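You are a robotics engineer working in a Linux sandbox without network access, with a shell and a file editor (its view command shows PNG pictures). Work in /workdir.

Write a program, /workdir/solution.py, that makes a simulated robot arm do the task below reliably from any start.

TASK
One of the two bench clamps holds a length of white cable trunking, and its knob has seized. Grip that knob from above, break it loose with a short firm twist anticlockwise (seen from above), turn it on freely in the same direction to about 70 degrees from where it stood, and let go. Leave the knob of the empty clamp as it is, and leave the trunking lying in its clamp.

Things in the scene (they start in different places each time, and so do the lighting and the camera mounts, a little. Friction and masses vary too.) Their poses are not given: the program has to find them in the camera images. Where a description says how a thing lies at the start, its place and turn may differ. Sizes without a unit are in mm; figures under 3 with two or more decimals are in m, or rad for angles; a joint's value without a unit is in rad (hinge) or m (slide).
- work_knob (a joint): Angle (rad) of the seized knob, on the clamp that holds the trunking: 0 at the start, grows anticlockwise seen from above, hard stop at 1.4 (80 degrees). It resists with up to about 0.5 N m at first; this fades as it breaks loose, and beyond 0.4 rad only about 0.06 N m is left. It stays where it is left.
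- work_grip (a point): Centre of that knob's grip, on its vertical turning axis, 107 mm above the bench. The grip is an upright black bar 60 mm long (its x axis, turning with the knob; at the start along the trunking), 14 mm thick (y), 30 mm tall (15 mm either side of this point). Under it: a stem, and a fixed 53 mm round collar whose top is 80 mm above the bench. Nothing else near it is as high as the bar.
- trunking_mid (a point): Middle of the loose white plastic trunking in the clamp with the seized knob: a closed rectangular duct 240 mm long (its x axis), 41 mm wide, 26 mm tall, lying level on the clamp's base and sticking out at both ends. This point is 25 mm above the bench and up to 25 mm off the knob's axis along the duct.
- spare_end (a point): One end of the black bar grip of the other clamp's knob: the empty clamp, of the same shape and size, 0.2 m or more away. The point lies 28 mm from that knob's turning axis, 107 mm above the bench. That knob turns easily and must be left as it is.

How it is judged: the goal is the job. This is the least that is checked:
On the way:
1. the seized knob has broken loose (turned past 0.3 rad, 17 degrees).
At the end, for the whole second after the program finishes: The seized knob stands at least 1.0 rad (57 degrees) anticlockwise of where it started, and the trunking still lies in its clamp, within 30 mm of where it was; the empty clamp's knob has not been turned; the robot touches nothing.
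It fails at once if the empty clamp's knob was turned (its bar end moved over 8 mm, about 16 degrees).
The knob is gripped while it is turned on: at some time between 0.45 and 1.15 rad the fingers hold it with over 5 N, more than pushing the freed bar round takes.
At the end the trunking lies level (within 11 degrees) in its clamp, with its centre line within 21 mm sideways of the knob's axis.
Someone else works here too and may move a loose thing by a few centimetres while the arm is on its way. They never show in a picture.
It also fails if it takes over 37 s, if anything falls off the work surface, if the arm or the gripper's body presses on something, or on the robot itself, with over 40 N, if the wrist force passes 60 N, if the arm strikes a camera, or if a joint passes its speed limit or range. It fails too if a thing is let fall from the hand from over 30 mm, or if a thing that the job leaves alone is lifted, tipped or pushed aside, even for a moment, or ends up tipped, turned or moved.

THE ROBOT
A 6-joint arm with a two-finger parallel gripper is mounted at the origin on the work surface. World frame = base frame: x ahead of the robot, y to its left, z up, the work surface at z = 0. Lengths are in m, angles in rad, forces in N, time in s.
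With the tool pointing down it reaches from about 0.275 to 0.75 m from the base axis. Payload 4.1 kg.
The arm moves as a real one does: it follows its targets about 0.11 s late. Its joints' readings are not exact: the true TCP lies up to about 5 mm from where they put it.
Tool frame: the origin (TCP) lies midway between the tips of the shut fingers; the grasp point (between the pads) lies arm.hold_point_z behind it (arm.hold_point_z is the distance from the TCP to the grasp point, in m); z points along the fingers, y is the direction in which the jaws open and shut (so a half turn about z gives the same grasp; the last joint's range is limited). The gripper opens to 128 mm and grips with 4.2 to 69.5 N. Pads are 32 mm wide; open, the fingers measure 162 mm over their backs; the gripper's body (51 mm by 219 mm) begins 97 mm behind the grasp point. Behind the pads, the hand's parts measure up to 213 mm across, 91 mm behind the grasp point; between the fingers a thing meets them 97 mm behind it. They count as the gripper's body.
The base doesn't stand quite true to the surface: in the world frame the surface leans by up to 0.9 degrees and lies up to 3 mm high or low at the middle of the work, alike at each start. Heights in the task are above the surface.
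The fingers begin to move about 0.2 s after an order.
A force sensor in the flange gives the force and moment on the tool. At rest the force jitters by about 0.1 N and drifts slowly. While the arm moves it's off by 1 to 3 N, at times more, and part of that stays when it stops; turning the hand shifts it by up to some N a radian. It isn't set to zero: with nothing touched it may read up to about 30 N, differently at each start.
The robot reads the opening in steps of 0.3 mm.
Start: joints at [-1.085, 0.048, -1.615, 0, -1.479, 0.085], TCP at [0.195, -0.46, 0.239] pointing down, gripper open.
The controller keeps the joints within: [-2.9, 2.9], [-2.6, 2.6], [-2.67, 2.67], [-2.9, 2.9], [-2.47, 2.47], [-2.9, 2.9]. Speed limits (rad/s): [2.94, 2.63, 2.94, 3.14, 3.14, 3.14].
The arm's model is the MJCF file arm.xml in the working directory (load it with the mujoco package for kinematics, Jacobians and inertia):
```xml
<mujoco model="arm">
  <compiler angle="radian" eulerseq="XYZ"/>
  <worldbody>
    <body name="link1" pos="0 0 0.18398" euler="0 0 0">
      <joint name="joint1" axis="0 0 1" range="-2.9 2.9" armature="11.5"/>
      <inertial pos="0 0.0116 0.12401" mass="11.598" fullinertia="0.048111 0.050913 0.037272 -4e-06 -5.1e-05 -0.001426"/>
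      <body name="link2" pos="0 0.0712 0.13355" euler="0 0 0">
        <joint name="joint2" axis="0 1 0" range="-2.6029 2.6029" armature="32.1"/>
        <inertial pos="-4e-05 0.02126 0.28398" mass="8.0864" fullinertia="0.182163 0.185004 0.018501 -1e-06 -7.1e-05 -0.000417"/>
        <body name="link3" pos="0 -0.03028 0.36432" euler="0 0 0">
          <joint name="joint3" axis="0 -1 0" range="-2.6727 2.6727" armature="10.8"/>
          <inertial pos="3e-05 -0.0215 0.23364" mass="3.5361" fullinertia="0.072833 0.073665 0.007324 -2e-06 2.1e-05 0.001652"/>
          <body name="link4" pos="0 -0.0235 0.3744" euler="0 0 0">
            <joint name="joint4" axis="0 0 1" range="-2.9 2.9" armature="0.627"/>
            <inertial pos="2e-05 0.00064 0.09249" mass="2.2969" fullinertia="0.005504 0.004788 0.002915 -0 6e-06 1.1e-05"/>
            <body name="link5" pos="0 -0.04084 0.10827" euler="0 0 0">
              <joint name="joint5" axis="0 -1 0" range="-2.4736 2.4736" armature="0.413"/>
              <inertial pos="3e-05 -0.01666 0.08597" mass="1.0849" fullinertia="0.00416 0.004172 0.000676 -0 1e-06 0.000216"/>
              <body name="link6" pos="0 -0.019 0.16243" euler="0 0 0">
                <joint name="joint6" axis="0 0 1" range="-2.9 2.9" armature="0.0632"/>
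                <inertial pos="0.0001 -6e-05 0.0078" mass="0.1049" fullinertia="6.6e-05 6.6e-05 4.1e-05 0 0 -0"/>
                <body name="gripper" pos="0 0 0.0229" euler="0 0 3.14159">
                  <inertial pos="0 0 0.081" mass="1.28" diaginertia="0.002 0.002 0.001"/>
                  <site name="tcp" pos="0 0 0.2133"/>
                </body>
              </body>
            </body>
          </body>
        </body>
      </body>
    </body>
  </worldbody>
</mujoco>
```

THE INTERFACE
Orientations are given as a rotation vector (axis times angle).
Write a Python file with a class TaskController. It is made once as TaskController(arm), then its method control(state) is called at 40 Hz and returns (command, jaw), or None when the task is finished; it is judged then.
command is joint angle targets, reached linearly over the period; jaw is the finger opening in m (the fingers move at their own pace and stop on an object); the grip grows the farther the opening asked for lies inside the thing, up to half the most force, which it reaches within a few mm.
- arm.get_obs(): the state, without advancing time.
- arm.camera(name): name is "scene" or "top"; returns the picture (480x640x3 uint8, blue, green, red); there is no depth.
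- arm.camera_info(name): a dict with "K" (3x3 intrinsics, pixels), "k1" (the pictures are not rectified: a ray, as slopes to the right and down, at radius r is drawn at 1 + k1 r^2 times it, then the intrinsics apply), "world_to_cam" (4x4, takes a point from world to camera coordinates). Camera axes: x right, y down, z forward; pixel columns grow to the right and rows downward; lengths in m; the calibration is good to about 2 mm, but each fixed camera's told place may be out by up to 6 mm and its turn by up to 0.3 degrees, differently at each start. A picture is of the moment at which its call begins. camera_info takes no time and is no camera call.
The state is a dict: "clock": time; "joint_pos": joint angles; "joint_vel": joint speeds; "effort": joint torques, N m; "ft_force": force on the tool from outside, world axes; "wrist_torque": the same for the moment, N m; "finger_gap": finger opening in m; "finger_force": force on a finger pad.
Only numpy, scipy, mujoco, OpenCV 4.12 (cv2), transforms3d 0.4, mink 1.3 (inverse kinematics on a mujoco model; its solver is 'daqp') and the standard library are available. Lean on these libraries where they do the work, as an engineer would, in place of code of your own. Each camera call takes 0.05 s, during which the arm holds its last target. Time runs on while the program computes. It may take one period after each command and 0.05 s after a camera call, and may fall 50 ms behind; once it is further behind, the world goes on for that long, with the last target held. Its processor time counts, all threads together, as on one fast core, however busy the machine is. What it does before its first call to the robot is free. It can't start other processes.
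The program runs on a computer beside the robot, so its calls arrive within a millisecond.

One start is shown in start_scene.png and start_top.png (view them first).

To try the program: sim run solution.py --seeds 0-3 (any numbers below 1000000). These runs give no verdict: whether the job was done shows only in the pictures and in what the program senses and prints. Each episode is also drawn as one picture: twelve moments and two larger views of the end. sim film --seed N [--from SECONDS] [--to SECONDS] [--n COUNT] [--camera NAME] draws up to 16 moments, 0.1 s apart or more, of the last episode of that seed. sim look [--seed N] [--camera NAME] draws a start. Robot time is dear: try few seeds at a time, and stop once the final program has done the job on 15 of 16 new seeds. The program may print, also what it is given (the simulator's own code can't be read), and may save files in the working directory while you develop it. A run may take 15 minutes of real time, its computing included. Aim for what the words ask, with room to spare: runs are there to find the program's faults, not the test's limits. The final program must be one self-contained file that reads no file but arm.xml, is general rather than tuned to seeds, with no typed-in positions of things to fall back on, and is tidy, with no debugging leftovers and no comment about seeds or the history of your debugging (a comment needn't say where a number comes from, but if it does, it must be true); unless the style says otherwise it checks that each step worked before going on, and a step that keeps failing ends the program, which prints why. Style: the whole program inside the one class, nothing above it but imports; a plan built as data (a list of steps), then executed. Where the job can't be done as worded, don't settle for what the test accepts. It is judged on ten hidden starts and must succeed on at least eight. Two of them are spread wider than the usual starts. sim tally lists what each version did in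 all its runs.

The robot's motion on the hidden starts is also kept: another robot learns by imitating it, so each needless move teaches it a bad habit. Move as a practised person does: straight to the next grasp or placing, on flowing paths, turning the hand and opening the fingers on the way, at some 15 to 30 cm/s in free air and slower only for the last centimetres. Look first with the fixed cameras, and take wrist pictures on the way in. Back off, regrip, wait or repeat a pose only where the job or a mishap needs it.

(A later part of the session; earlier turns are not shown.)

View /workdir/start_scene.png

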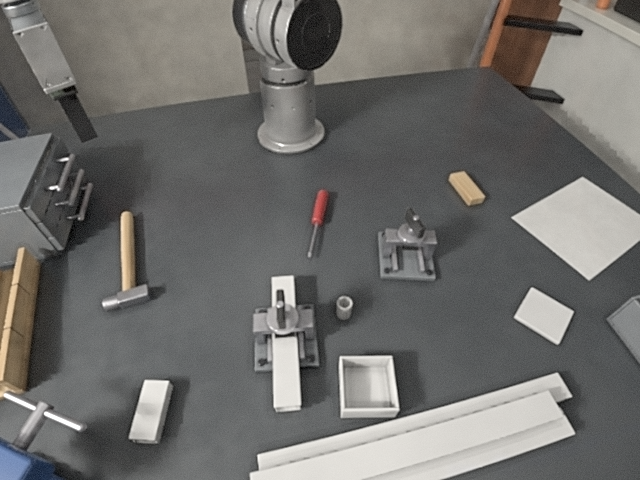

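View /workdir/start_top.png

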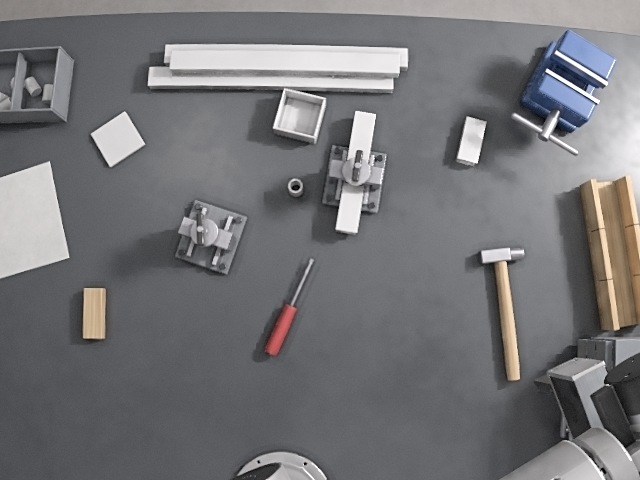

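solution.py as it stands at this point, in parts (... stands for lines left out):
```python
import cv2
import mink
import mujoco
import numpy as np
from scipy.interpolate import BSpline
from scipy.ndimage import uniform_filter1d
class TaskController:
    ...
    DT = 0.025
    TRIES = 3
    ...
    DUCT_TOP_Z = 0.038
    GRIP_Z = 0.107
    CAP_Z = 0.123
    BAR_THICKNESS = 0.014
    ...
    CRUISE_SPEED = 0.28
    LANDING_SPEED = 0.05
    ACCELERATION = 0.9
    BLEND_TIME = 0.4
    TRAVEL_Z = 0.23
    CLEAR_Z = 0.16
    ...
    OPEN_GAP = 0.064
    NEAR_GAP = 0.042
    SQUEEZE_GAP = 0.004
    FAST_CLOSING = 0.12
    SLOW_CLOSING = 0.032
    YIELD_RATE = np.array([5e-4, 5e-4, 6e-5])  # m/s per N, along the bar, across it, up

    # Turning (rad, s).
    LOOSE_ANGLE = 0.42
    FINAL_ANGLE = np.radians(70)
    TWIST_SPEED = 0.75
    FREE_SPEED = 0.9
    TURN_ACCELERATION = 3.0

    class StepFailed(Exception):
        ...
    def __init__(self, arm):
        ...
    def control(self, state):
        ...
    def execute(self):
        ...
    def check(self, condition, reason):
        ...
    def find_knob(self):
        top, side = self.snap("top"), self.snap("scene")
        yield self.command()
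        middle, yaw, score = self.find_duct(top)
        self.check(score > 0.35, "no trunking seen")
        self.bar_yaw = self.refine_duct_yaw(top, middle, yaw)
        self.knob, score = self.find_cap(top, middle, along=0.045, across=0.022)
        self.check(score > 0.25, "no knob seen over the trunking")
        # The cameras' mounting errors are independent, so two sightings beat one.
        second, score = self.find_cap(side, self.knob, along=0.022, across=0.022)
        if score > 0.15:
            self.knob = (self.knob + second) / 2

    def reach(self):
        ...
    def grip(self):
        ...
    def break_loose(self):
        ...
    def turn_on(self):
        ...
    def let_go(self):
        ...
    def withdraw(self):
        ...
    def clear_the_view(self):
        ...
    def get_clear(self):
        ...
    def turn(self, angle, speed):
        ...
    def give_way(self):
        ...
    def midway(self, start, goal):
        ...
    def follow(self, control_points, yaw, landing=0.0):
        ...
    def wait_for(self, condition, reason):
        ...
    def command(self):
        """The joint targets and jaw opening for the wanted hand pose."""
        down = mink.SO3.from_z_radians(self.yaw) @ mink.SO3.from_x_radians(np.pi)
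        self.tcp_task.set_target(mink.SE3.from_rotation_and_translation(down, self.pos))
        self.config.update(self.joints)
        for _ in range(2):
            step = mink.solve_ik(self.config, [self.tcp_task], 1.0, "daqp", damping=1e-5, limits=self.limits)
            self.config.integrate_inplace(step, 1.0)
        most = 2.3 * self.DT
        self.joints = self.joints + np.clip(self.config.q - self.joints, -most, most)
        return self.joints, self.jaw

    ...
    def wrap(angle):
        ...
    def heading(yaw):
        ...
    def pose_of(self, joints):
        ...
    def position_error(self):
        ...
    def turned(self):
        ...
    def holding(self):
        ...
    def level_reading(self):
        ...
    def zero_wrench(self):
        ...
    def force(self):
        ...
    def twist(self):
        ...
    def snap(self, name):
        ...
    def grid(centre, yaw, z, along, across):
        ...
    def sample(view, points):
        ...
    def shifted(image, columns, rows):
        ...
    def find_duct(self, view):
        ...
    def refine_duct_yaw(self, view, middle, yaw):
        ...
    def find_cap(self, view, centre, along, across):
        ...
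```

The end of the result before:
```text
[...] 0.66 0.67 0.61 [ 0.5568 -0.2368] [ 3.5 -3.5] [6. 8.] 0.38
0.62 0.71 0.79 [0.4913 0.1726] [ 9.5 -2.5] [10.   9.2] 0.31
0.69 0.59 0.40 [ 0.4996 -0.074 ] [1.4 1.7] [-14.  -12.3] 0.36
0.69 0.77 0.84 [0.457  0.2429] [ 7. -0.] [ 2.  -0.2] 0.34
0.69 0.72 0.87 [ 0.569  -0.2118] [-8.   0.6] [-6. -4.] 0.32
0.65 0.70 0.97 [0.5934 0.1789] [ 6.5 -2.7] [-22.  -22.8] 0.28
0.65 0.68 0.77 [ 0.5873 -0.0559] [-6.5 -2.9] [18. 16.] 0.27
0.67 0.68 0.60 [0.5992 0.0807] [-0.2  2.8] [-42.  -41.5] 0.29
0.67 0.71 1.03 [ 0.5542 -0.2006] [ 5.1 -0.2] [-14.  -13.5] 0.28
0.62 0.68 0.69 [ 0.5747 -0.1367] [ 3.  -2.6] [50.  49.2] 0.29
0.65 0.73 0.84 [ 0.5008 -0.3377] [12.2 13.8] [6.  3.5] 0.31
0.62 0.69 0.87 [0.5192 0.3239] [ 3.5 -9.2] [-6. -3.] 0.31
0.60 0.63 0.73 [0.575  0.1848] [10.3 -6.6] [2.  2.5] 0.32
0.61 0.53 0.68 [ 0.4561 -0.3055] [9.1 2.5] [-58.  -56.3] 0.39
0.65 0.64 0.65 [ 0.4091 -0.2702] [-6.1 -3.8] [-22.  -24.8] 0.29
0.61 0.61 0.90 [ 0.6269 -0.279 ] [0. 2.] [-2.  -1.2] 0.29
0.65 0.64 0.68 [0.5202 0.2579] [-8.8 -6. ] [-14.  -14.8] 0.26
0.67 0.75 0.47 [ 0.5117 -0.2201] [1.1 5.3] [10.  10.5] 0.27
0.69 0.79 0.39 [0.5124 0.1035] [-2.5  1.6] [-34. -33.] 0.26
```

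```bash
cd /workdir; sed -i 's/score > 0.35, "no trunking/score > 0.3, "no trunking/' solution.py
for e in "0.012,0.012:a:200" "0.058,0.0:b:201"; do IFS=: read off n seed <<<"$e"; cat solution.py logtail.py > inj_$n.py; cat >> inj_$n.py <<E
def fk(s):
    s.step='find_knob'
    yield from Base.find_knob(s)
    if not hasattr(s,'once'):
        s.once=1; s.knob=s.knob+s.heading(s.bar_yaw)[:2,:2]@np.array([$off])
TaskController.find_knob=fk
E
sim run inj_$n.py --seeds $seed; done; python3 pl.py 2
```

View /workdir/pics/p.png

```text
seed 200: ran (10.53 s, 0.21 s of it while the program computed)
  peaks (forces smoothed over 0.04 s; joint_speed as a share of its limit): {'wrist_N': 16.4, 'joint_speed': 0.28}
  printed:
    Done: the knob was turned 70 degrees and let go.
    knob [0.5524 0.2689] yaw -32.5 left off by [-4.9 -0.3]
seed 200 drawn, picture: /workdir/pics/film_34_200.png
1 run
seed 201: ran (21.05 s, 0.45 s of it while the program computed)
  peaks (forces smoothed over 0.04 s; joint_speed as a share of its limit): {'wrist_N': 12.94, 'joint_speed': 0.29}
  printed:
    'grip' failed: the fingers closed on nothing
    Done: the knob was turned 70 degrees and let go.
    knob [0.5023 0.2191] yaw -2.0 left off by [ 0.5 -3.5]
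seed 201 drawn, picture: /workdir/pics/film_35_201.png
1 run
```

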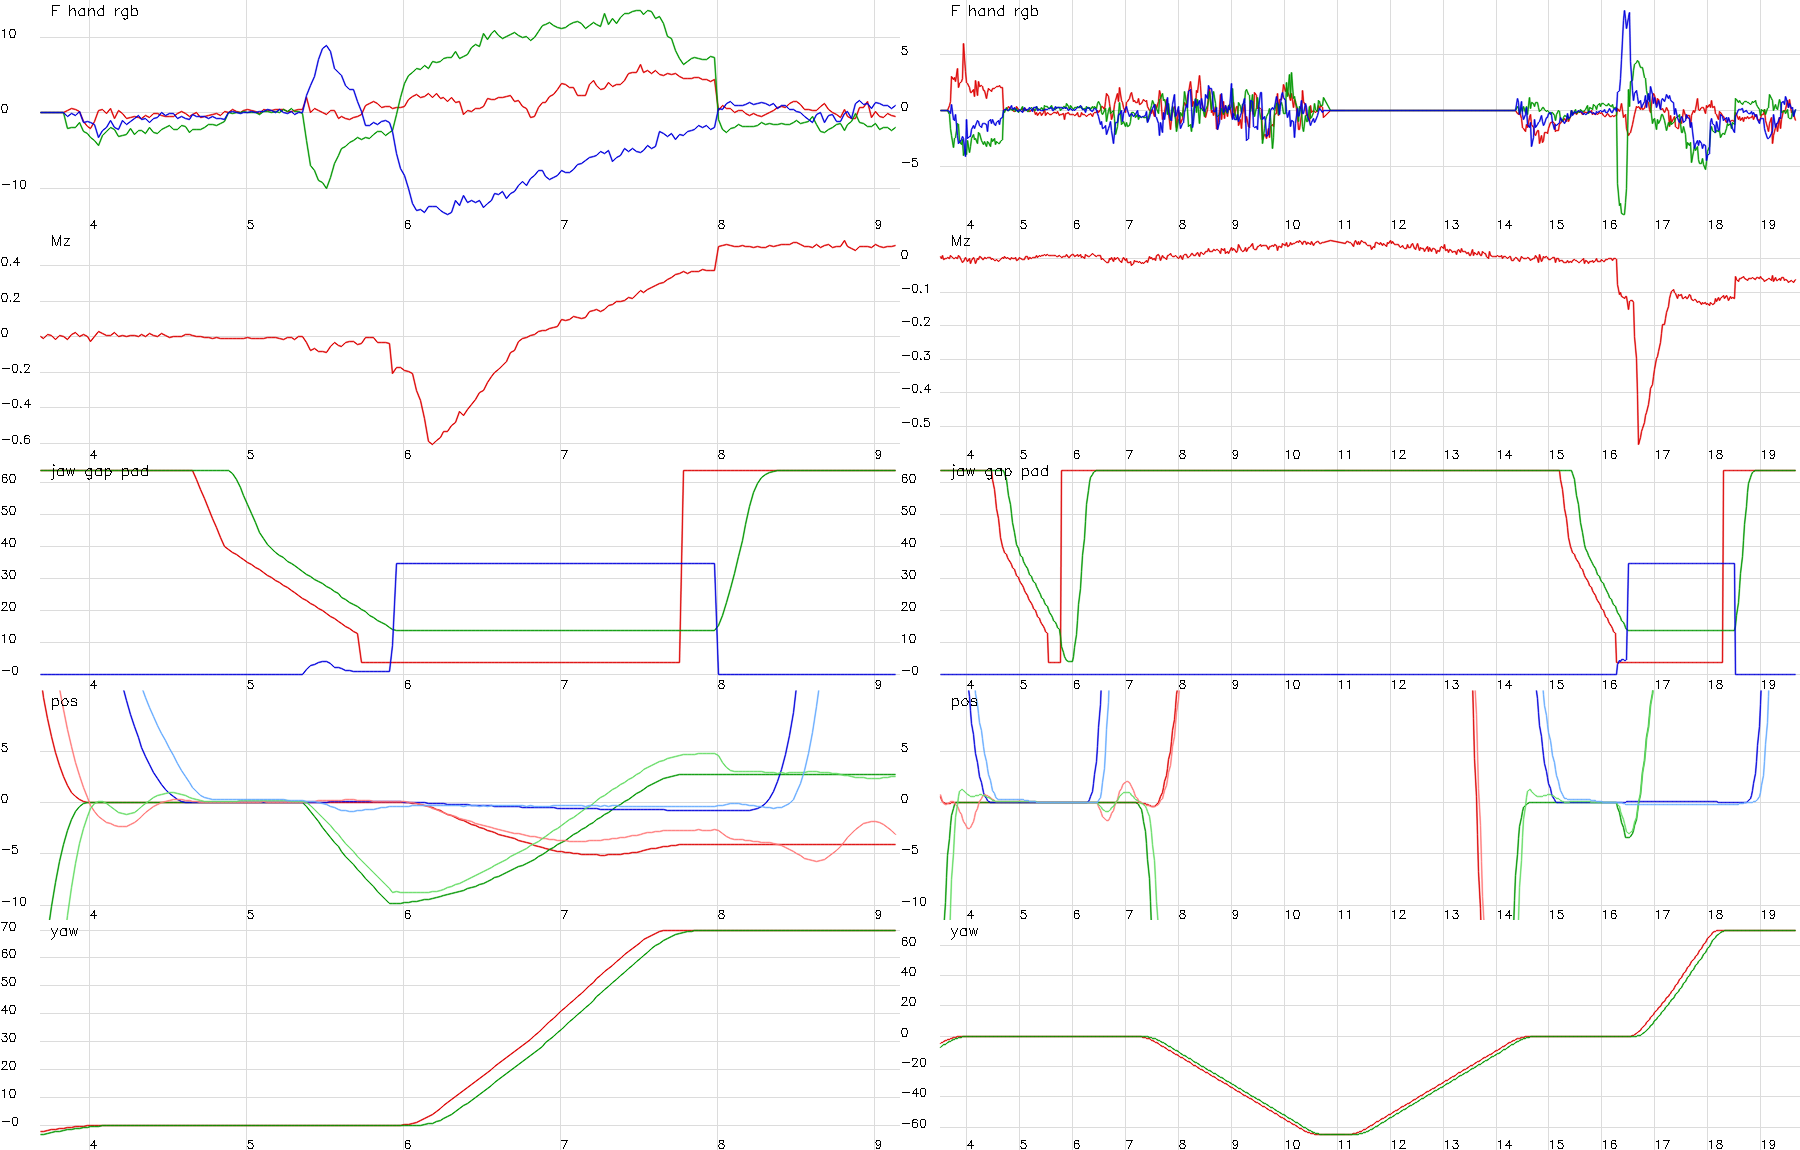

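```bash
cd /workdir; sed -i 's/^    # Turning (rad, s)\./    # Turning (rad, s)./; s/^        most = 2.3 \* self.DT/        most = self.JOINT_SPEED * self.DT/; s/^    TRIES = 3/    TRIES = 3\n    JOINT_SPEED = 2.3  # rad\/s, under every joint'"'"'s limit/' solution.py; cat solution.py; sim run solution.py --seeds 5000-5007
```

```text
import cv2
import mink
import mujoco
import numpy as np
from scipy.interpolate import BSpline
from scipy.ndimage import uniform_filter1d


class TaskController:
    """Frees the seized knob of the clamp that holds the trunking.

    The fixed cameras find the trunking and the bright cap on the knob's axis. What error
    is left is taken up by touch: the hand yields to the knob while it grips and turns it.
    The hand always points down, so its pose is a TCP position and the yaw of its x axis.
    """

    DT = 0.025
    TRIES = 3
    JOINT_SPEED = 2.3  # rad/s, under every joint's limit

    # The things (m).
    DUCT_TOP_Z = 0.038
    GRIP_Z = 0.107
    CAP_Z = 0.123
    BAR_THICKNESS = 0.014

    # Free motion (m, s).
    CRUISE_SPEED = 0.28
    LANDING_SPEED = 0.05
    ACCELERATION = 0.9
    BLEND_TIME = 0.4
    TRAVEL_Z = 0.23
    CLEAR_Z = 0.16

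    # Gripping (m, s, N).
    OPEN_GAP = 0.064
    NEAR_GAP = 0.042
    SQUEEZE_GAP = 0.004
    FAST_CLOSING = 0.12
    SLOW_CLOSING = 0.032
    YIELD_RATE = np.array([5e-4, 5e-4, 6e-5])  # m/s per N, along the bar, across it, up

    # Turning (rad, s).
    LOOSE_ANGLE = 0.42
    FINAL_ANGLE = np.radians(70)
    TWIST_SPEED = 0.75
    FREE_SPEED = 0.9
    TURN_ACCELERATION = 3.0

    class StepFailed(Exception):
        """A step's check did not pass; the message says why."""

    def __init__(self, arm):
        self.arm = arm
        self.model = mujoco.MjModel.from_xml_path("arm.xml")
        self.config = mink.Configuration(self.model)
        self.tcp_task = mink.FrameTask("tcp", "site", position_cost=1.0, orientation_cost=0.3)
        self.limits = [mink.ConfigurationLimit(self.model)]

        self.state = arm.get_obs()
        self.joints = np.array(self.state["joint_pos"])
        self.pos, self.yaw = self.pose_of(self.joints)
        self.lookout = (self.pos.copy(), self.yaw)
        self.jaw = self.state["finger_gap"]
        self.turn_speed = 0.0
        self.knob = self.bar_yaw = self.grip_yaw = None
        self.first_reading = self.level_reading()
        self.zero_wrench()

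        look_again = [self.let_go, self.withdraw, self.clear_the_view, self.find_knob]
        regrip = [self.let_go, self.grip]
        # Each step: its name, its action, and what to do before trying it again.
        self.plan = [
            ("find the knob", self.find_knob, []),
            ("reach", self.reach, look_again),
            ("grip", self.grip, look_again + [self.reach]),
            ("break loose", self.break_loose, regrip),
            ("turn on", self.turn_on, regrip),
            ("let go", self.let_go, []),
            ("withdraw", self.withdraw, []),
        ]
        self.commands = self.execute()

    def control(self, state):
        self.state = state
        return next(self.commands, None)

    def execute(self):
        """Runs the plan. Every action is a generator that yields one command per period."""
        for name, action, recovery in self.plan:
            for attempt in range(self.TRIES):
                try:
                    for part in (recovery if attempt else []) + [action]:
                        yield from part()
                    break
                except self.StepFailed as reason:
                    print(f"'{name}' failed: {reason}")
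            else:
                print(f"Giving up: '{name}' failed {self.TRIES} times.")
                yield from self.get_clear()
                return
        print(f"Done: the knob was turned {np.degrees(self.turned()):.0f} degrees and let go.")

    def check(self, condition, reason):
        if not condition:
            raise self.StepFailed(reason)

    # ---- Steps ----

    def find_knob(self):
        top, side = self.snap("top"), self.snap("scene")
        yield self.command()
        middle, yaw, score = self.find_duct(top)
        self.check(score > 0.3, "no trunking seen")
        self.bar_yaw = self.refine_duct_yaw(top, middle, yaw)
        self.knob, score = self.find_cap(top, middle, along=0.045, across=0.022)
        self.check(score > 0.25, "no knob seen over the trunking")
        # The cameras' mounting errors are independent, so two sightings beat one.
        second, score = self.find_cap(side, self.knob, along=0.022, across=0.022)
        if score > 0.15:
            self.knob = (self.knob + second) / 2

    def reach(self):
        """One curve to the knob that ends straight down, with the fingers astride the bar."""
        # Of the two like grasps, take the one that centres the turn in the last joint's range.
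        centred = np.arctan2(self.knob[1], self.knob[0]) - self.FINAL_ANGLE / 2
        self.grip_yaw = centred + self.wrap(2 * (self.bar_yaw - centred)) / 2
        goal = np.r_[self.knob, self.GRIP_Z - self.arm.hold_point_z]
        path = [self.pos, self.midway(self.pos, goal), np.r_[self.knob, self.TRAVEL_Z],
                np.r_[self.knob, self.GRIP_Z], goal]
        self.jaw = self.OPEN_GAP
        for command in self.follow(path, self.grip_yaw, landing=0.015):
            if self.pos[2] > self.CLEAR_Z:
                self.zero_wrench()
            self.check(np.linalg.norm(self.force()) < 15, "the hand met something on the way down")
            yield command
        yield from self.wait_for(lambda: self.position_error() < 0.003, "the knob is out of reach")

    def grip(self):
        """Closes on the bar. If one finger arrives first, it stays put and the hand moves over."""
        while self.jaw > self.NEAR_GAP:
            self.jaw -= self.FAST_CLOSING * self.DT
            yield self.command()
        self.zero_wrench()
        shift, settled = None, 0
        for _ in range(round(3.0 / self.DT)):
            gap, force = self.state["finger_gap"], self.force()
            self.jaw -= self.SLOW_CLOSING * self.DT
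            if self.jaw < self.BAR_THICKNESS - 0.002:
                self.jaw = self.SQUEEZE_GAP
            if shift is None and self.state["finger_force"] > 0.3 and abs(force[1]) > 1.5:
                shift = np.sign(force[1]) * max(gap - self.BAR_THICKNESS, 0) / 2
            if shift is not None:
                most = self.SLOW_CLOSING / 2 * self.DT
                step = np.clip(shift, -most, most)
                shift -= step
                self.pos = self.pos + self.heading(self.yaw)[:, 1] * step
                self.give_way()
            self.check(gap > self.BAR_THICKNESS - 0.005, "the fingers closed on nothing")
            settled = settled + 1 if self.holding() and np.linalg.norm(force[:2]) < 8 else 0
            if settled == 3:
                return
            yield self.command()
        raise self.StepFailed(f"no settled grip on the bar (gap {gap * 1000:.0f} mm)")

    def break_loose(self):
        yield from self.turn(self.LOOSE_ANGLE, self.TWIST_SPEED)

    def turn_on(self):
        yield from self.turn(self.FINAL_ANGLE - np.radians(1), self.FREE_SPEED)

    def let_go(self):
        self.turn_speed = 0.0
        self.jaw = self.OPEN_GAP
        yield from self.wait_for(
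            lambda: self.state["finger_gap"] > self.NEAR_GAP and self.state["finger_force"] < 0.5,
            "the fingers did not come free")

    def withdraw(self):
        if self.pos[2] < self.CLEAR_Z:
            above = np.r_[self.pos[:2], self.CLEAR_Z]
            yield from self.follow([self.pos, (self.pos + above) / 2, above], self.yaw)
        yield from self.wait_for(lambda: self.position_error() < 0.003, "the hand did not rise")

    def clear_the_view(self):
        goal, yaw = self.lookout
        yield from self.follow([self.pos, self.midway(self.pos, goal), goal], yaw)

    def get_clear(self):
        for action in (self.let_go, self.withdraw):
            try:
                yield from action()
            except self.StepFailed as reason:
                print(f"Could not get clear: {reason}")
                return

    # ---- Motion ----

    def turn(self, angle, speed):
        """Turns until the knob has passed `angle`, braking only for the final angle."""
        for _ in range(round(4.0 / self.DT)):
            self.check(self.holding(), "the bar slipped in the fingers")
            if self.turned() >= angle:
                return
            self.check(abs(self.twist()) < 1.5, "the knob will not turn")
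            left = max(self.grip_yaw + self.FINAL_ANGLE - self.yaw, 0.0)
            # Side load means the hand is off the knob's axis: slow down so that it can follow.
            ease = np.interp(np.linalg.norm(self.force()[:2]), [12, 30], [1.0, 0.1])
            self.turn_speed = min(self.turn_speed + self.TURN_ACCELERATION * self.DT, speed * ease,
                                  np.sqrt(2 * self.TURN_ACCELERATION * left))
            self.yaw += min(self.turn_speed * self.DT, left)
            self.give_way()
            yield self.command()
        raise self.StepFailed(f"the knob stopped at {np.degrees(self.turned()):.0f} degrees")

    def give_way(self):
        """Lets the hand drift with the force on it, ignoring the sensor's first newton."""
        force = self.force()
        force -= np.clip(force, -1.0, 1.0)
        self.pos = self.pos + self.heading(self.yaw) @ (self.YIELD_RATE * force) * self.DT

    def midway(self, start, goal):
        """A control point at travel height, swung out so that the path passes wide of the base."""
        middle = (start[:2] + goal[:2]) / 2
        radius = (np.linalg.norm(start[:2]) + np.linalg.norm(goal[:2])) / 2
        return np.r_[middle * radius / np.linalg.norm(middle), max(start[2], goal[2], self.TRAVEL_Z)]

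    def follow(self, control_points, yaw, landing=0.0):
        """Flies a spline from rest to rest, slowly for the last `landing` metres."""
        knots = np.r_[0, 0, np.linspace(0, 1, len(control_points) - 1), 1, 1]
        points = BSpline(knots, np.array(control_points), 2)(np.linspace(0, 1, 400))
        arc = np.r_[0, np.cumsum(np.linalg.norm(np.diff(points, axis=0), axis=1))]
        length = arc[-1]
        left = length - arc
        braking = np.sqrt(self.LANDING_SPEED ** 2 + 2 * self.ACCELERATION * np.maximum(left - landing, 0))
        speed = np.minimum(np.sqrt(2 * self.ACCELERATION * np.minimum(arc, left)), braking)
        speed = np.clip(speed, 0.01, self.CRUISE_SPEED)
        times = np.r_[0, np.cumsum(2 * np.diff(arc) / (speed[1:] + speed[:-1]))]
        ticks = np.arange(-self.BLEND_TIME / 2, times[-1] + self.BLEND_TIME / 2 + self.DT, self.DT)

        # The hand has finished turning by the time it comes down among the knobs.
        turn_time = np.interp(length - 3 * landing, arc, times)
        poses = np.column_stack([np.interp(ticks, times, axis) for axis in points.T]
                                + [np.interp(ticks, [0, turn_time], [self.yaw, yaw])])
        # A moving average rounds off the changes of speed, which would set the arm swaying.
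        for pose in uniform_filter1d(poses, round(self.BLEND_TIME / self.DT), axis=0, mode="nearest"):
            self.pos, self.yaw = pose[:3], pose[3]
            yield self.command()

    def wait_for(self, condition, reason):
        for _ in range(round(1.5 / self.DT)):
            if condition():
                return
            yield self.command()
        raise self.StepFailed(reason)

    def command(self):
        """The joint targets and jaw opening for the wanted hand pose."""
        down = mink.SO3.from_z_radians(self.yaw) @ mink.SO3.from_x_radians(np.pi)
        self.tcp_task.set_target(mink.SE3.from_rotation_and_translation(down, self.pos))
        self.config.update(self.joints)
        for _ in range(2):
            step = mink.solve_ik(self.config, [self.tcp_task], 1.0, "daqp", damping=1e-5, limits=self.limits)
            self.config.integrate_inplace(step, 1.0)
        most = self.JOINT_SPEED * self.DT
        self.joints = self.joints + np.clip(self.config.q - self.joints, -most, most)
        return self.joints, self.jaw

    # ---- Sensing ----

    @staticmethod
    def wrap(angle):
        return (angle + np.pi) % (2 * np.pi) - np.pi

    @staticmethod
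    def heading(yaw):
        return mink.SO3.from_z_radians(yaw).as_matrix()

    def pose_of(self, joints):
        self.config.update(np.asarray(joints))
        pose = self.config.get_transform_frame_to_world("tcp", "site")
        x_axis = pose.rotation().as_matrix()[:, 0]
        return pose.translation().copy(), np.arctan2(x_axis[1], x_axis[0])

    def position_error(self):
        return np.linalg.norm(self.pose_of(self.state["joint_pos"])[0] - self.pos)

    def turned(self):
        return self.wrap(self.pose_of(self.state["joint_pos"])[1] - self.grip_yaw)

    def holding(self):
        """True with the pads flat on the bar, so that the knob's angle is the hand's."""
        return abs(self.state["finger_gap"] - self.BAR_THICKNESS) < 0.002 and self.state["finger_force"] > 20

    def level_reading(self):
        """The sensor's horizontal force and the hand's direction, both as complex numbers."""
        return complex(*self.state["ft_force"][:2]), np.exp(1j * self.pose_of(self.state["joint_pos"])[1])

    def zero_wrench(self):
        """Takes the reading as zero. How it has changed since the start shows the part of the
        offset that turns with the hand; a small turn says little, hence the damping."""
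        force, direction = self.level_reading()
        change, swing = force - self.first_reading[0], direction - self.first_reading[1]
        self.turning_offset = change * np.conj(swing) / (abs(swing) ** 2 + 0.2)
        self.fixed_offset = force - self.turning_offset * direction
        self.lift_zero = self.state["ft_force"][2]
        self.twist_zero = self.state["wrist_torque"][2]

    def force(self):
        """The force on the hand: along the bar, across it, up."""
        force, direction = self.level_reading()
        level = (force - self.fixed_offset) / direction - self.turning_offset
        return np.array([level.real, level.imag, self.state["ft_force"][2] - self.lift_zero])

    def twist(self):
        return self.state["wrist_torque"][2] - self.twist_zero

    # ---- Vision ----

    def snap(self, name):
        """A view: log whiteness, whose differences hardly change with the light, and calibration."""
        whiteness = self.arm.camera(name).min(axis=2).astype(np.float32)
        return np.log(whiteness + 10), self.arm.camera_info(name)

    @staticmethod
    def grid(centre, yaw, z, along, across):
        """World points on a level plane; columns run along `yaw`, rows across it."""
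        u, v = np.meshgrid(along, across)
        c, s = np.cos(yaw), np.sin(yaw)
        return np.dstack([centre[0] + c * u - s * v, centre[1] + s * u + c * v, np.full_like(u, z)])

    @staticmethod
    def sample(view, points):
        """What a camera sees at a grid of world points; zero outside its picture."""
        image, info = view
        pose, k = np.asarray(info["world_to_cam"]), np.asarray(info["K"])
        cam = points @ pose[:3, :3].T + pose[:3, 3]
        slope = cam[..., :2] / cam[..., 2:]
        slope *= 1 + info["k1"] * (slope ** 2).sum(axis=-1, keepdims=True)
        pixels = (slope * np.diag(k)[:2] + k[:2, 2]).astype(np.float32)
        return cv2.remap(image, pixels, None, cv2.INTER_LINEAR)

    @staticmethod
    def shifted(image, columns, rows):
        return np.roll(image, (-rows, -columns), axis=(0, 1))

    def find_duct(self, view):
        """Searches the arm's reach for two white duct ends in line: (middle, yaw, score)."""
        cell = 0.004
        span = np.arange(-0.76, 0.76, cell)
        points = self.grid((0, 0), 0, self.DUCT_TOP_Z, span[span > 0], span)
        bench = self.sample(view, points)
        in_view = cv2.erode((bench > 0).astype(np.uint8), np.ones((35, 35), np.uint8))
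        radius = np.hypot(points[..., 0], points[..., 1])
        searched = in_view * ((radius > 0.24) & (radius < 0.78))
        bench = cv2.blur(bench, (3, 3))

        # Pairs of (along, across) offsets: a spot on the duct, and a darker one just off it.
        pairs = [((end * along, side * 0.010), (end * along, side * 0.034))
                 for end in (-1, 1) for side in (-1, 1) for along in (0.075, 0.092, 0.108)]
        pairs += [((end * 0.110, 0), (end * 0.133, 0)) for end in (-1, 1)]
        found = []
        for yaw in np.radians(np.arange(-90, 90, 4)):
            offsets = np.rint(np.array(pairs) @ self.heading(yaw)[:2, :2].T / cell).astype(int)
            on, off = (np.array([self.shifted(bench, *offset) for offset in spots])
                       for spots in offsets.transpose(1, 0, 2))
            # Capped contrast and even whiteness keep shiny metal from passing for the duct.
            contrast = np.minimum(on - off, 0.7)
            score = (contrast.min(axis=0) + contrast.mean(axis=0)) / 2 - on.std(axis=0)
            _, best, _, (column, row) = cv2.minMaxLoc(score, searched)
            found.append((points[row, column, :2], yaw, best))
        return max(found, key=lambda candidate: candidate[2])

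    def refine_duct_yaw(self, view, middle, yaw):
        """Turns the duct's outline until its long sides lie on the sharpest edges."""
        along = np.arange(0.066, 0.113, 0.003)
        across = np.arange(-0.032, 0.0321, 0.0005)
        yaws = yaw + np.radians(np.arange(-5, 5.1, 0.25))
        width = round(0.041 / 0.0005)
        sharpness = []
        for candidate in yaws:
            points = self.grid(middle, candidate, self.DUCT_TOP_Z, np.r_[-along, along], across)
            profile = self.sample(view, points).mean(axis=1)
            rise = profile[8:] - profile[:-8]
            sharpness.append(np.max(rise[:-width] - rise[width:]))
        return yaws[np.argmax(sharpness)]

    def find_cap(self, view, centre, along, across):
        """Finds the bright cap between the bar's two dark arms near `centre`: (place, score)."""
        cell, margin = 0.001, 32
        u = np.arange(-round(along / cell) - margin, round(along / cell) + margin + 1) * cell
        v = np.arange(-round(across / cell) - margin, round(across / cell) + margin + 1) * cell
        points = self.grid(centre, self.bar_yaw, self.CAP_Z, u, v)
        patch = self.sample(view, points)
        cap, arm, near = cv2.GaussianBlur(patch, (0, 0), 2.0), cv2.blur(patch, (17, 7)), cv2.blur(patch, (3, 3))
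        arms = np.maximum(self.shifted(arm, 17, 0), self.shifted(arm, -17, 0))
        ring = np.mean([self.shifted(near, round(9 * np.cos(a)), round(9 * np.sin(a)))
                        for a in np.radians(np.arange(0, 360, 30))], axis=0)
        score = np.minimum(cap - arms, cap - ring) + 0.25 * (cap - arms)
        inside = np.s_[margin:-margin, margin:-margin]
        _, best, _, (column, row) = cv2.minMaxLoc(score[inside])
        return points[inside][row, column, :2], best
seed 5000: ran (9.02 s, 0.3 s of it while the program computed)
  peaks (forces smoothed over 0.04 s; joint_speed as a share of its limit): {'wrist_N': 13.96, 'joint_speed': 0.28}
  printed:
    Done: the knob was turned 70 degrees and let go.
seed 5001: ran (8.94 s, 0.29 s of it while the program computed)
  peaks (forces smoothed over 0.04 s; joint_speed as a share of its limit): {'wrist_N': 11.96, 'joint_speed': 0.29}
  printed:
    Done: the knob was turned 70 degrees and let go.
seed 5002: ran (9.75 s, 0.15 s of it while the program computed)
  peaks (forces smoothed over 0.04 s; joint_speed as a share of its limit): {'wrist_N': 15.14, 'joint_speed': 0.29}
  printed:
    Done: the knob was turned 70 degrees and let go.
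seed 5003: ran (10.1 s, 0.23 s of it while the program computed)
  peaks (forces smoothed over 0.04 s; joint_speed as a share of its limit): {'wrist_N': 14.85, 'joint_speed': 0.28}
  printed:
    Done: the knob was turned 70 degrees and let go.
seed 5004: ran (8.39 s, 0.19 s of it while the program computed)
  peaks (forces smoothed over 0.04 s; joint_speed as a share of its limit): {'wrist_N': 10.24, 'joint_speed': 0.29}
  printed:
    Done: the knob was turned 70 degrees and let go.
seed 5005: ran (8.74 s, 0.22 s of it while the program computed)
  peaks (forces smoothed over 0.04 s; joint_speed as a share of its limit): {'wrist_N': 11.89, 'joint_speed': 0.29}
  printed:
    Done: the knob was turned 70 degrees and let go.
seed 5006: ran (10.0 s, 0.17 s of it while the program computed)
  peaks (forces smoothed over 0.04 s; joint_speed as a share of its limit): {'wrist_N': 12.37, 'joint_speed': 0.29}
  printed:
    Done: the knob was turned 70 degrees and let go.
seed 5007: ran (8.53 s, 0.18 s of it while the program computed)
  peaks (forces smoothed over 0.04 s; joint_speed as a share of its limit): {'wrist_N': 9.24, 'joint_speed': 0.29}
  printed:
    Done: the knob was turned 70 degrees and let go.
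seed 5000 drawn, picture: /workdir/pics/film_43_5000.png
seed 5001 drawn, picture: /workdir/pics/film_43_5001.png
seed 5002 drawn, picture: /workdir/pics/film_43_5002.png
seed 5003 drawn, picture: /workdir/pics/film_43_5003.png
seed 5004 drawn, picture: /workdir/pics/film_43_5004.png
seed 5005 drawn, picture: /workdir/pics/film_43_5005.png
seed 5006 drawn, picture: /workdir/pics/film_43_5006.png
seed 5007 drawn, picture: /workdir/pics/film_43_5007.png
8 run
```

```bash
cd /workdir; cat > mm.py <<'E'
import cv2,glob,sys,numpy as np
o=[]
for s in range(int(sys.argv[1]),int(sys.argv[1])+8):
    im=cv2.imread(glob.glob(f'pics/film_*_{s}.png')[0])
    a=cv2.resize(im[:225,:300],(600,450),interpolation=cv2.INTER_CUBIC);b=im[675:,600:]
    t=np.hstack([a[110:360,120:520],b[110:360,120:520]]);t=cv2.resize(t,None,fx=1.25,fy=1.25,interpolation=cv2.INTER_CUBIC);cv2.putText(t,str(s),(5,20),0,.7,(0,255,255));o.append(t)
cv2.imwrite('pics/mm.png',np.vstack([np.hstack(o[i:i+2]) for i in range(0,8,2)]))
E
python3 mm.py 5000
```

View /workdir/pics/mm.png

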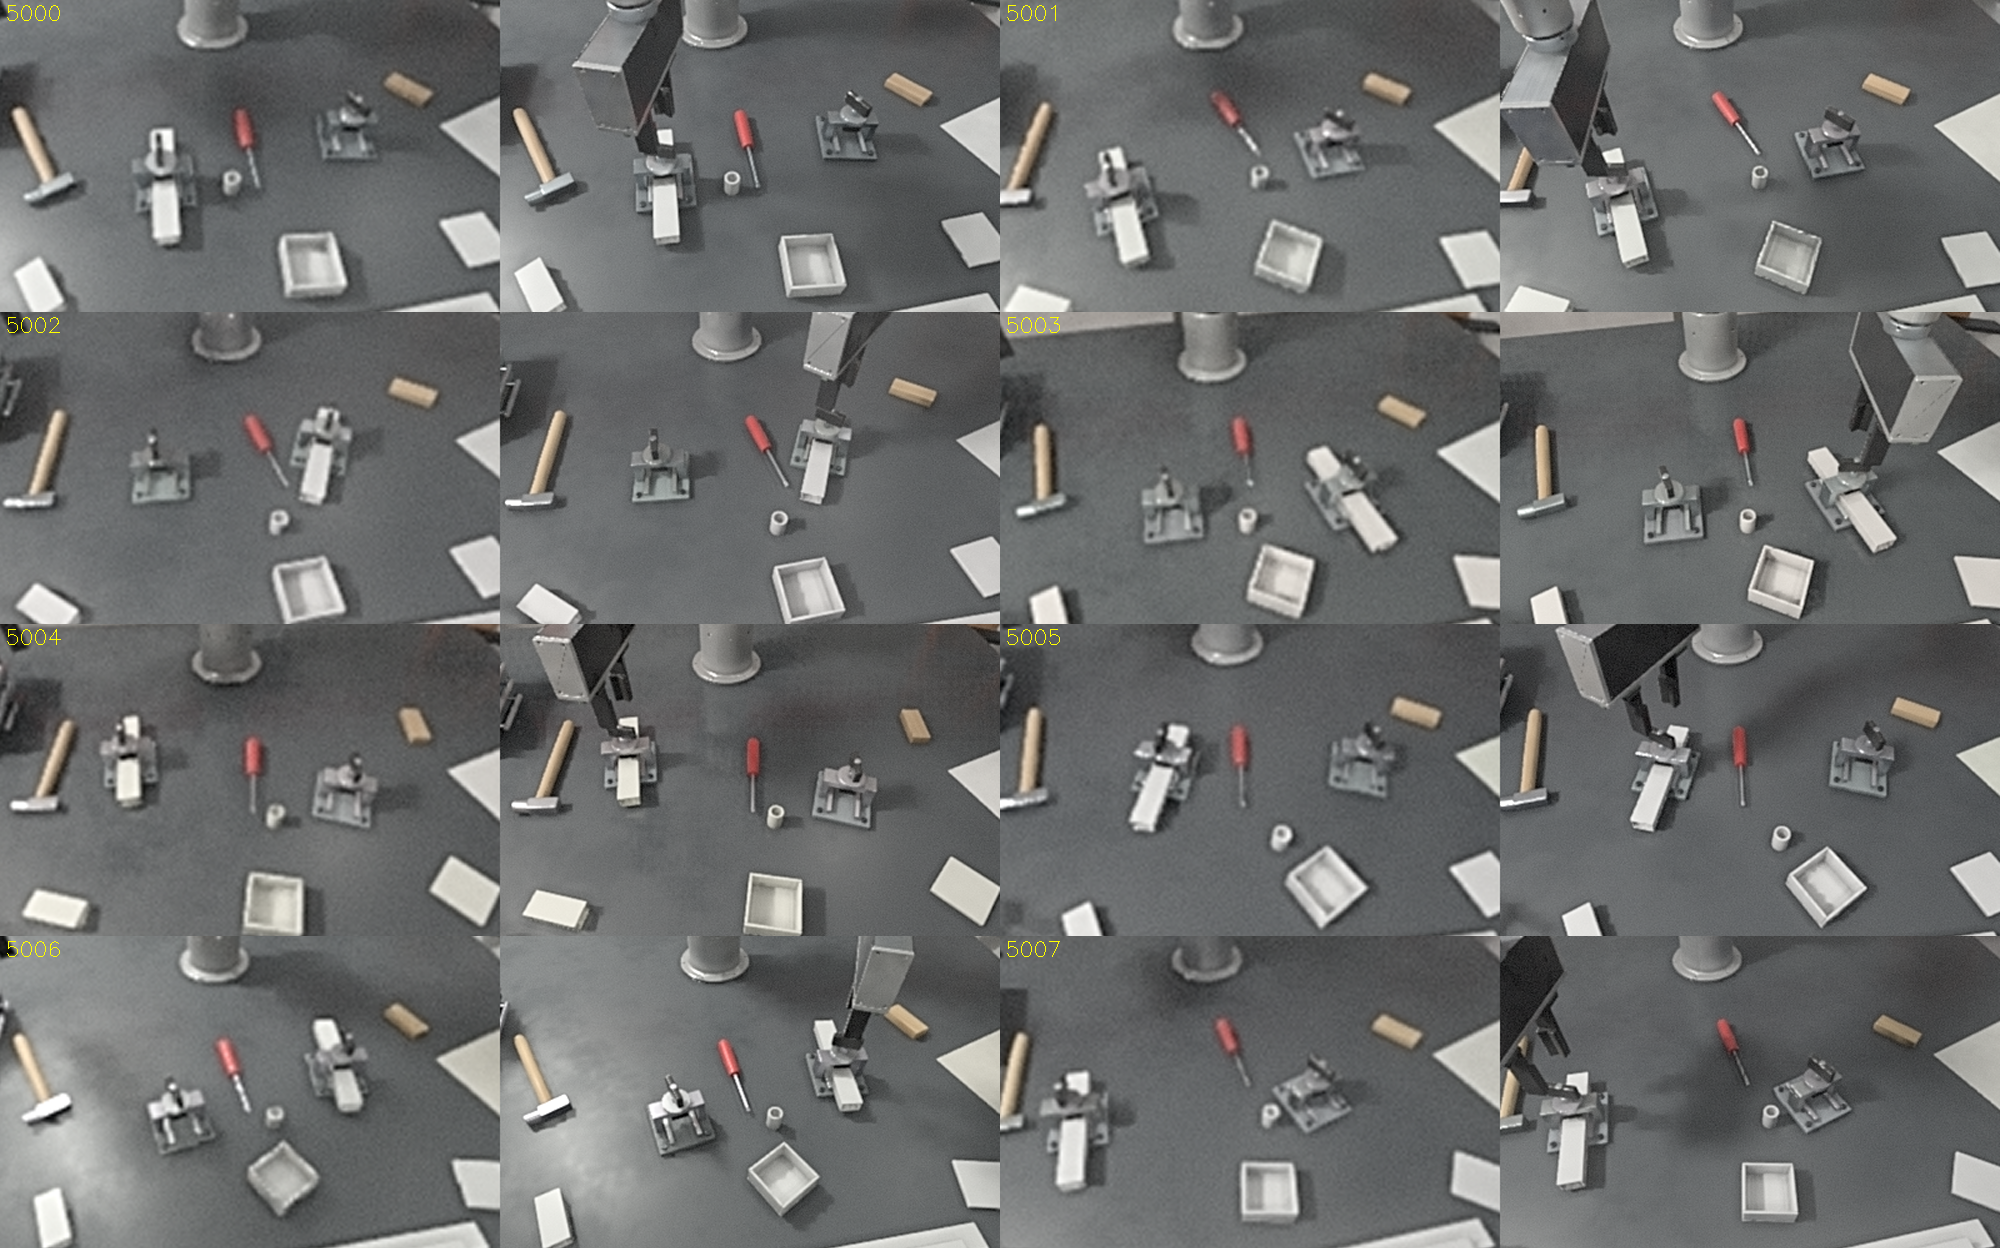

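```bash
cd /workdir; sim run solution.py --seeds 5008-5015 | grep -v drawn; python3 mm.py 5008; sim tally
```

View /workdir/pics/mm.png

```text
seed 5008: ran (9.84 s, 0.17 s of it while the program computed)
  peaks (forces smoothed over 0.04 s; joint_speed as a share of its limit): {'wrist_N': 10.58, 'joint_speed': 0.29}
  printed:
    Done: the knob was turned 70 degrees and let go.
seed 5009: ran (9.19 s, 0.27 s of it while the program computed)
  peaks (forces smoothed over 0.04 s; joint_speed as a share of its limit): {'wrist_N': 9.15, 'joint_speed': 0.28}
  printed:
    Done: the knob was turned 70 degrees and let go.
seed 5010: ran (9.16 s, 0.23 s of it while the program computed)
  peaks (forces smoothed over 0.04 s; joint_speed as a share of its limit): {'wrist_N': 7.37, 'joint_speed': 0.29}
  printed:
    Done: the knob was turned 70 degrees and let go.
seed 5011: ran (10.12 s, 0.17 s of it while the program computed)
  peaks (forces smoothed over 0.04 s; joint_speed as a share of its limit): {'wrist_N': 13.04, 'joint_speed': 0.29}
  printed:
    Done: the knob was turned 70 degrees and let go.
seed 5012: ran (10.13 s, 0.26 s of it while the program computed)
  peaks (forces smoothed over 0.04 s; joint_speed as a share of its limit): {'wrist_N': 11.91, 'joint_speed': 0.29}
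  printed:
    Done: the knob was turned 70 degrees and let go.
seed 5013: ran (10.11 s, 0.21 s of it while the program computed)
  peaks (forces smoothed over 0.04 s; joint_speed as a share of its limit): {'wrist_N': 6.55, 'joint_speed': 0.28}
  printed:
    Done: the knob was turned 70 degrees and let go.
seed 5014: ran (10.24 s, 0.14 s of it while the program computed)
  peaks (forces smoothed over 0.04 s; joint_speed as a share of its limit): {'wrist_N': 8.45, 'joint_speed': 0.29}
  printed:
    Done: the knob was turned 70 degrees and let go.
seed 5015: ran (8.41 s, 0.18 s of it while the program computed)
  peaks (forces smoothed over 0.04 s; joint_speed as a share of its limit): {'wrist_N': 9.43, 'joint_speed': 0.28}
  printed:
    Done: the knob was turned 70 degrees and let go.
8 run
version 1, probe.py: 2 runs, on seeds 0-1; peak wrist force 0 N, highest fall 0 mm, largest shift of a thing to be left alone 0 mm
version 2, probe.py: 22 runs, on seeds 2-23; peak wrist force 0 N, highest fall 0 mm, largest shift of a thing to be left alone 0 mm
version 3, dbg.py: 2 runs, on seeds 0-1; peak wrist force 24 N, highest fall 0 mm, largest shift of a thing to be left alone 0 mm
version 4, dbg.py: 3 runs, on seeds 0-2; peak wrist force 14 N, highest fall 0 mm, largest shift of a thing to be left alone 0 mm
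version 5, dbg.py: 4 runs, on seeds 100-103; peak wrist force 15 N, highest fall 0 mm, largest shift of a thing to be left alone 0 mm
version 6, inj_a.py: 1 runs, on seeds 200; peak wrist force 16 N, highest fall 0 mm, largest shift of a thing to be left alone 0 mm
version 7, inj_b.py: 1 runs, on seeds 201; peak wrist force 13 N, highest fall 0 mm, largest shift of a thing to be left alone 0 mm
version 8, solution.py as it stands: 16 runs, on seeds 5000-5015; peak wrist force 15 N, highest fall 0 mm, largest shift of a thing to be left alone 0 mm
```

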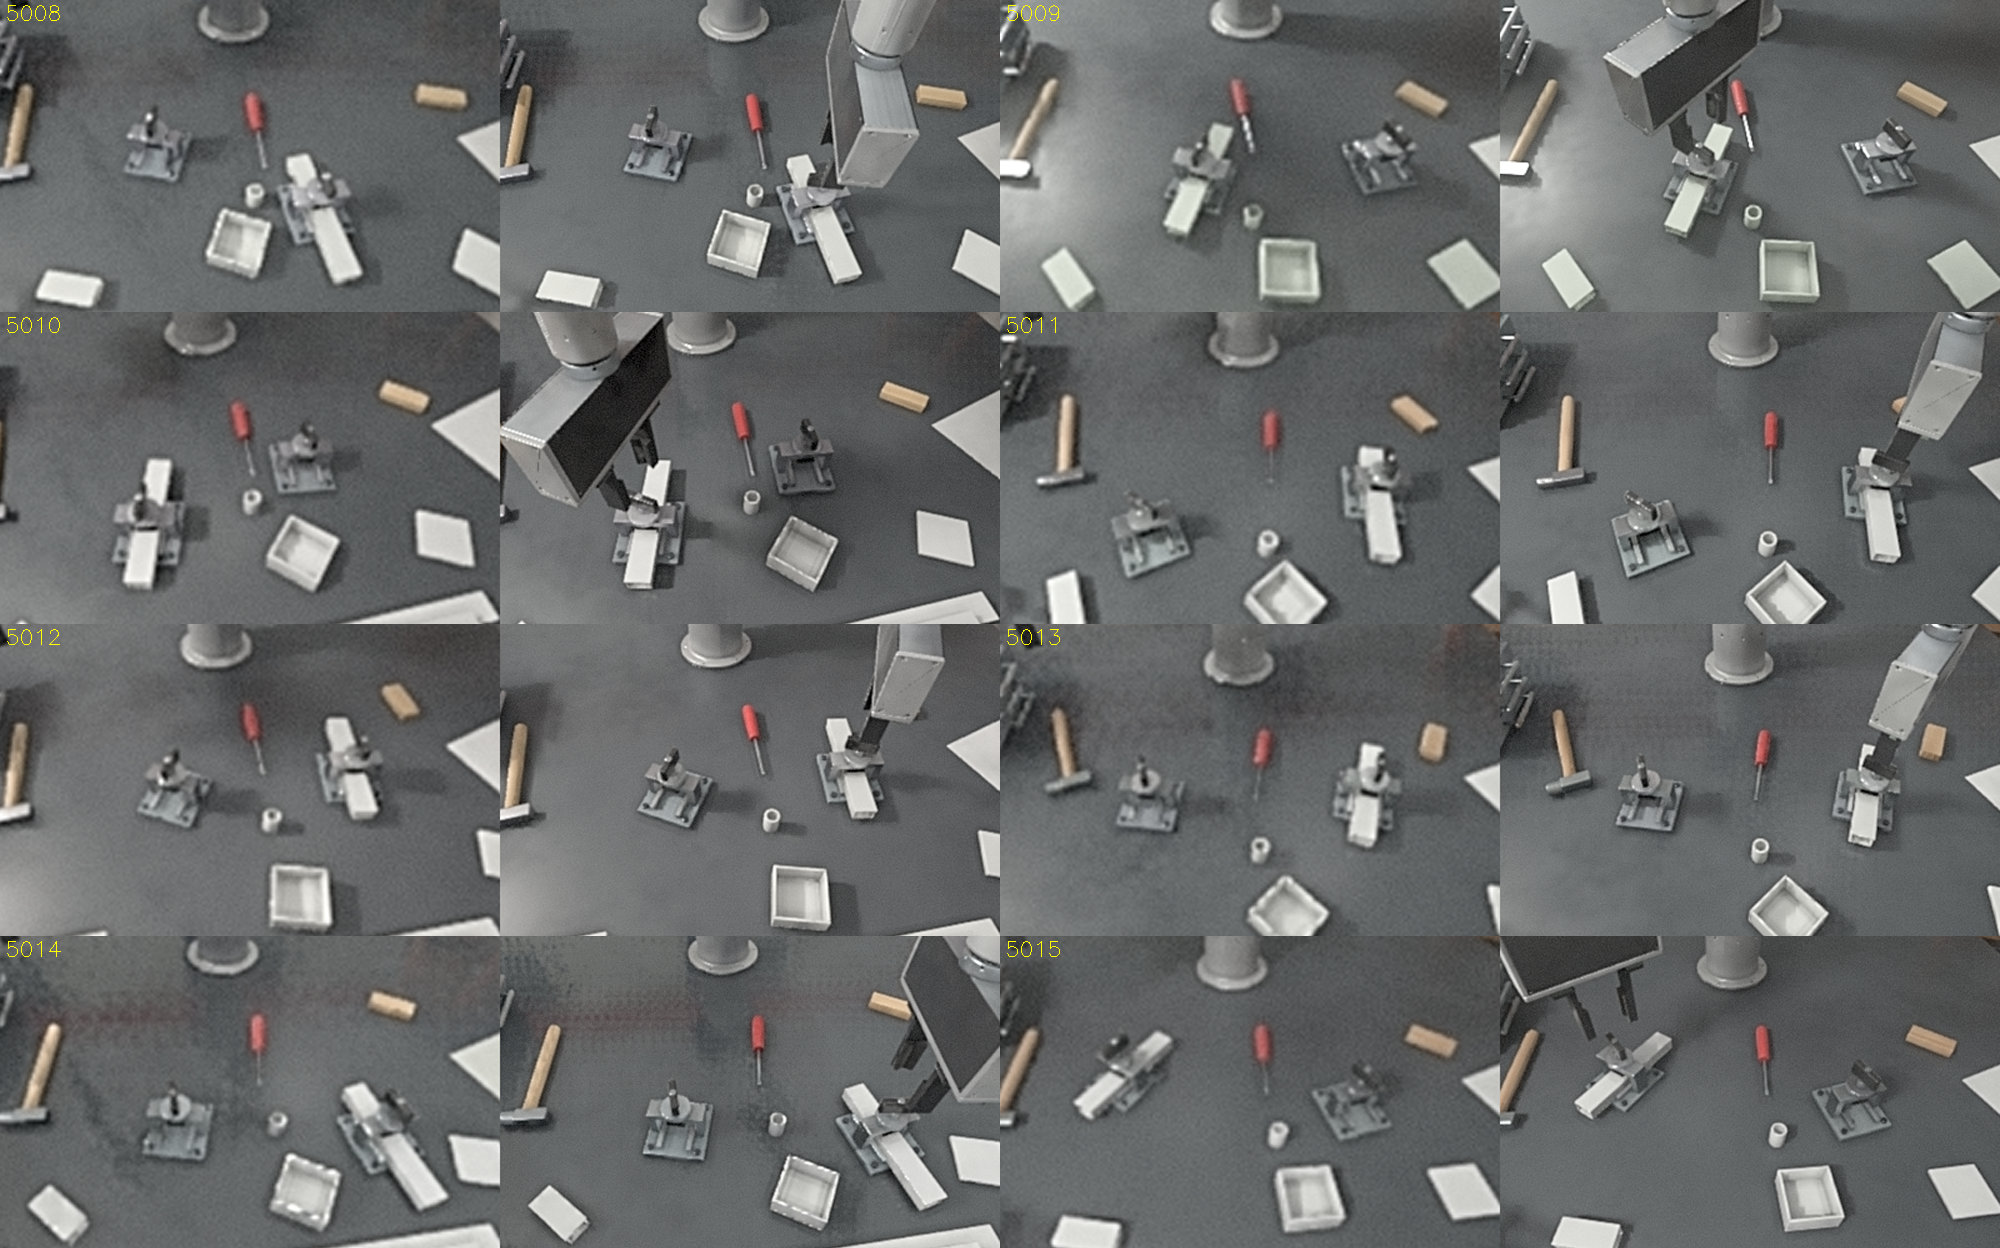

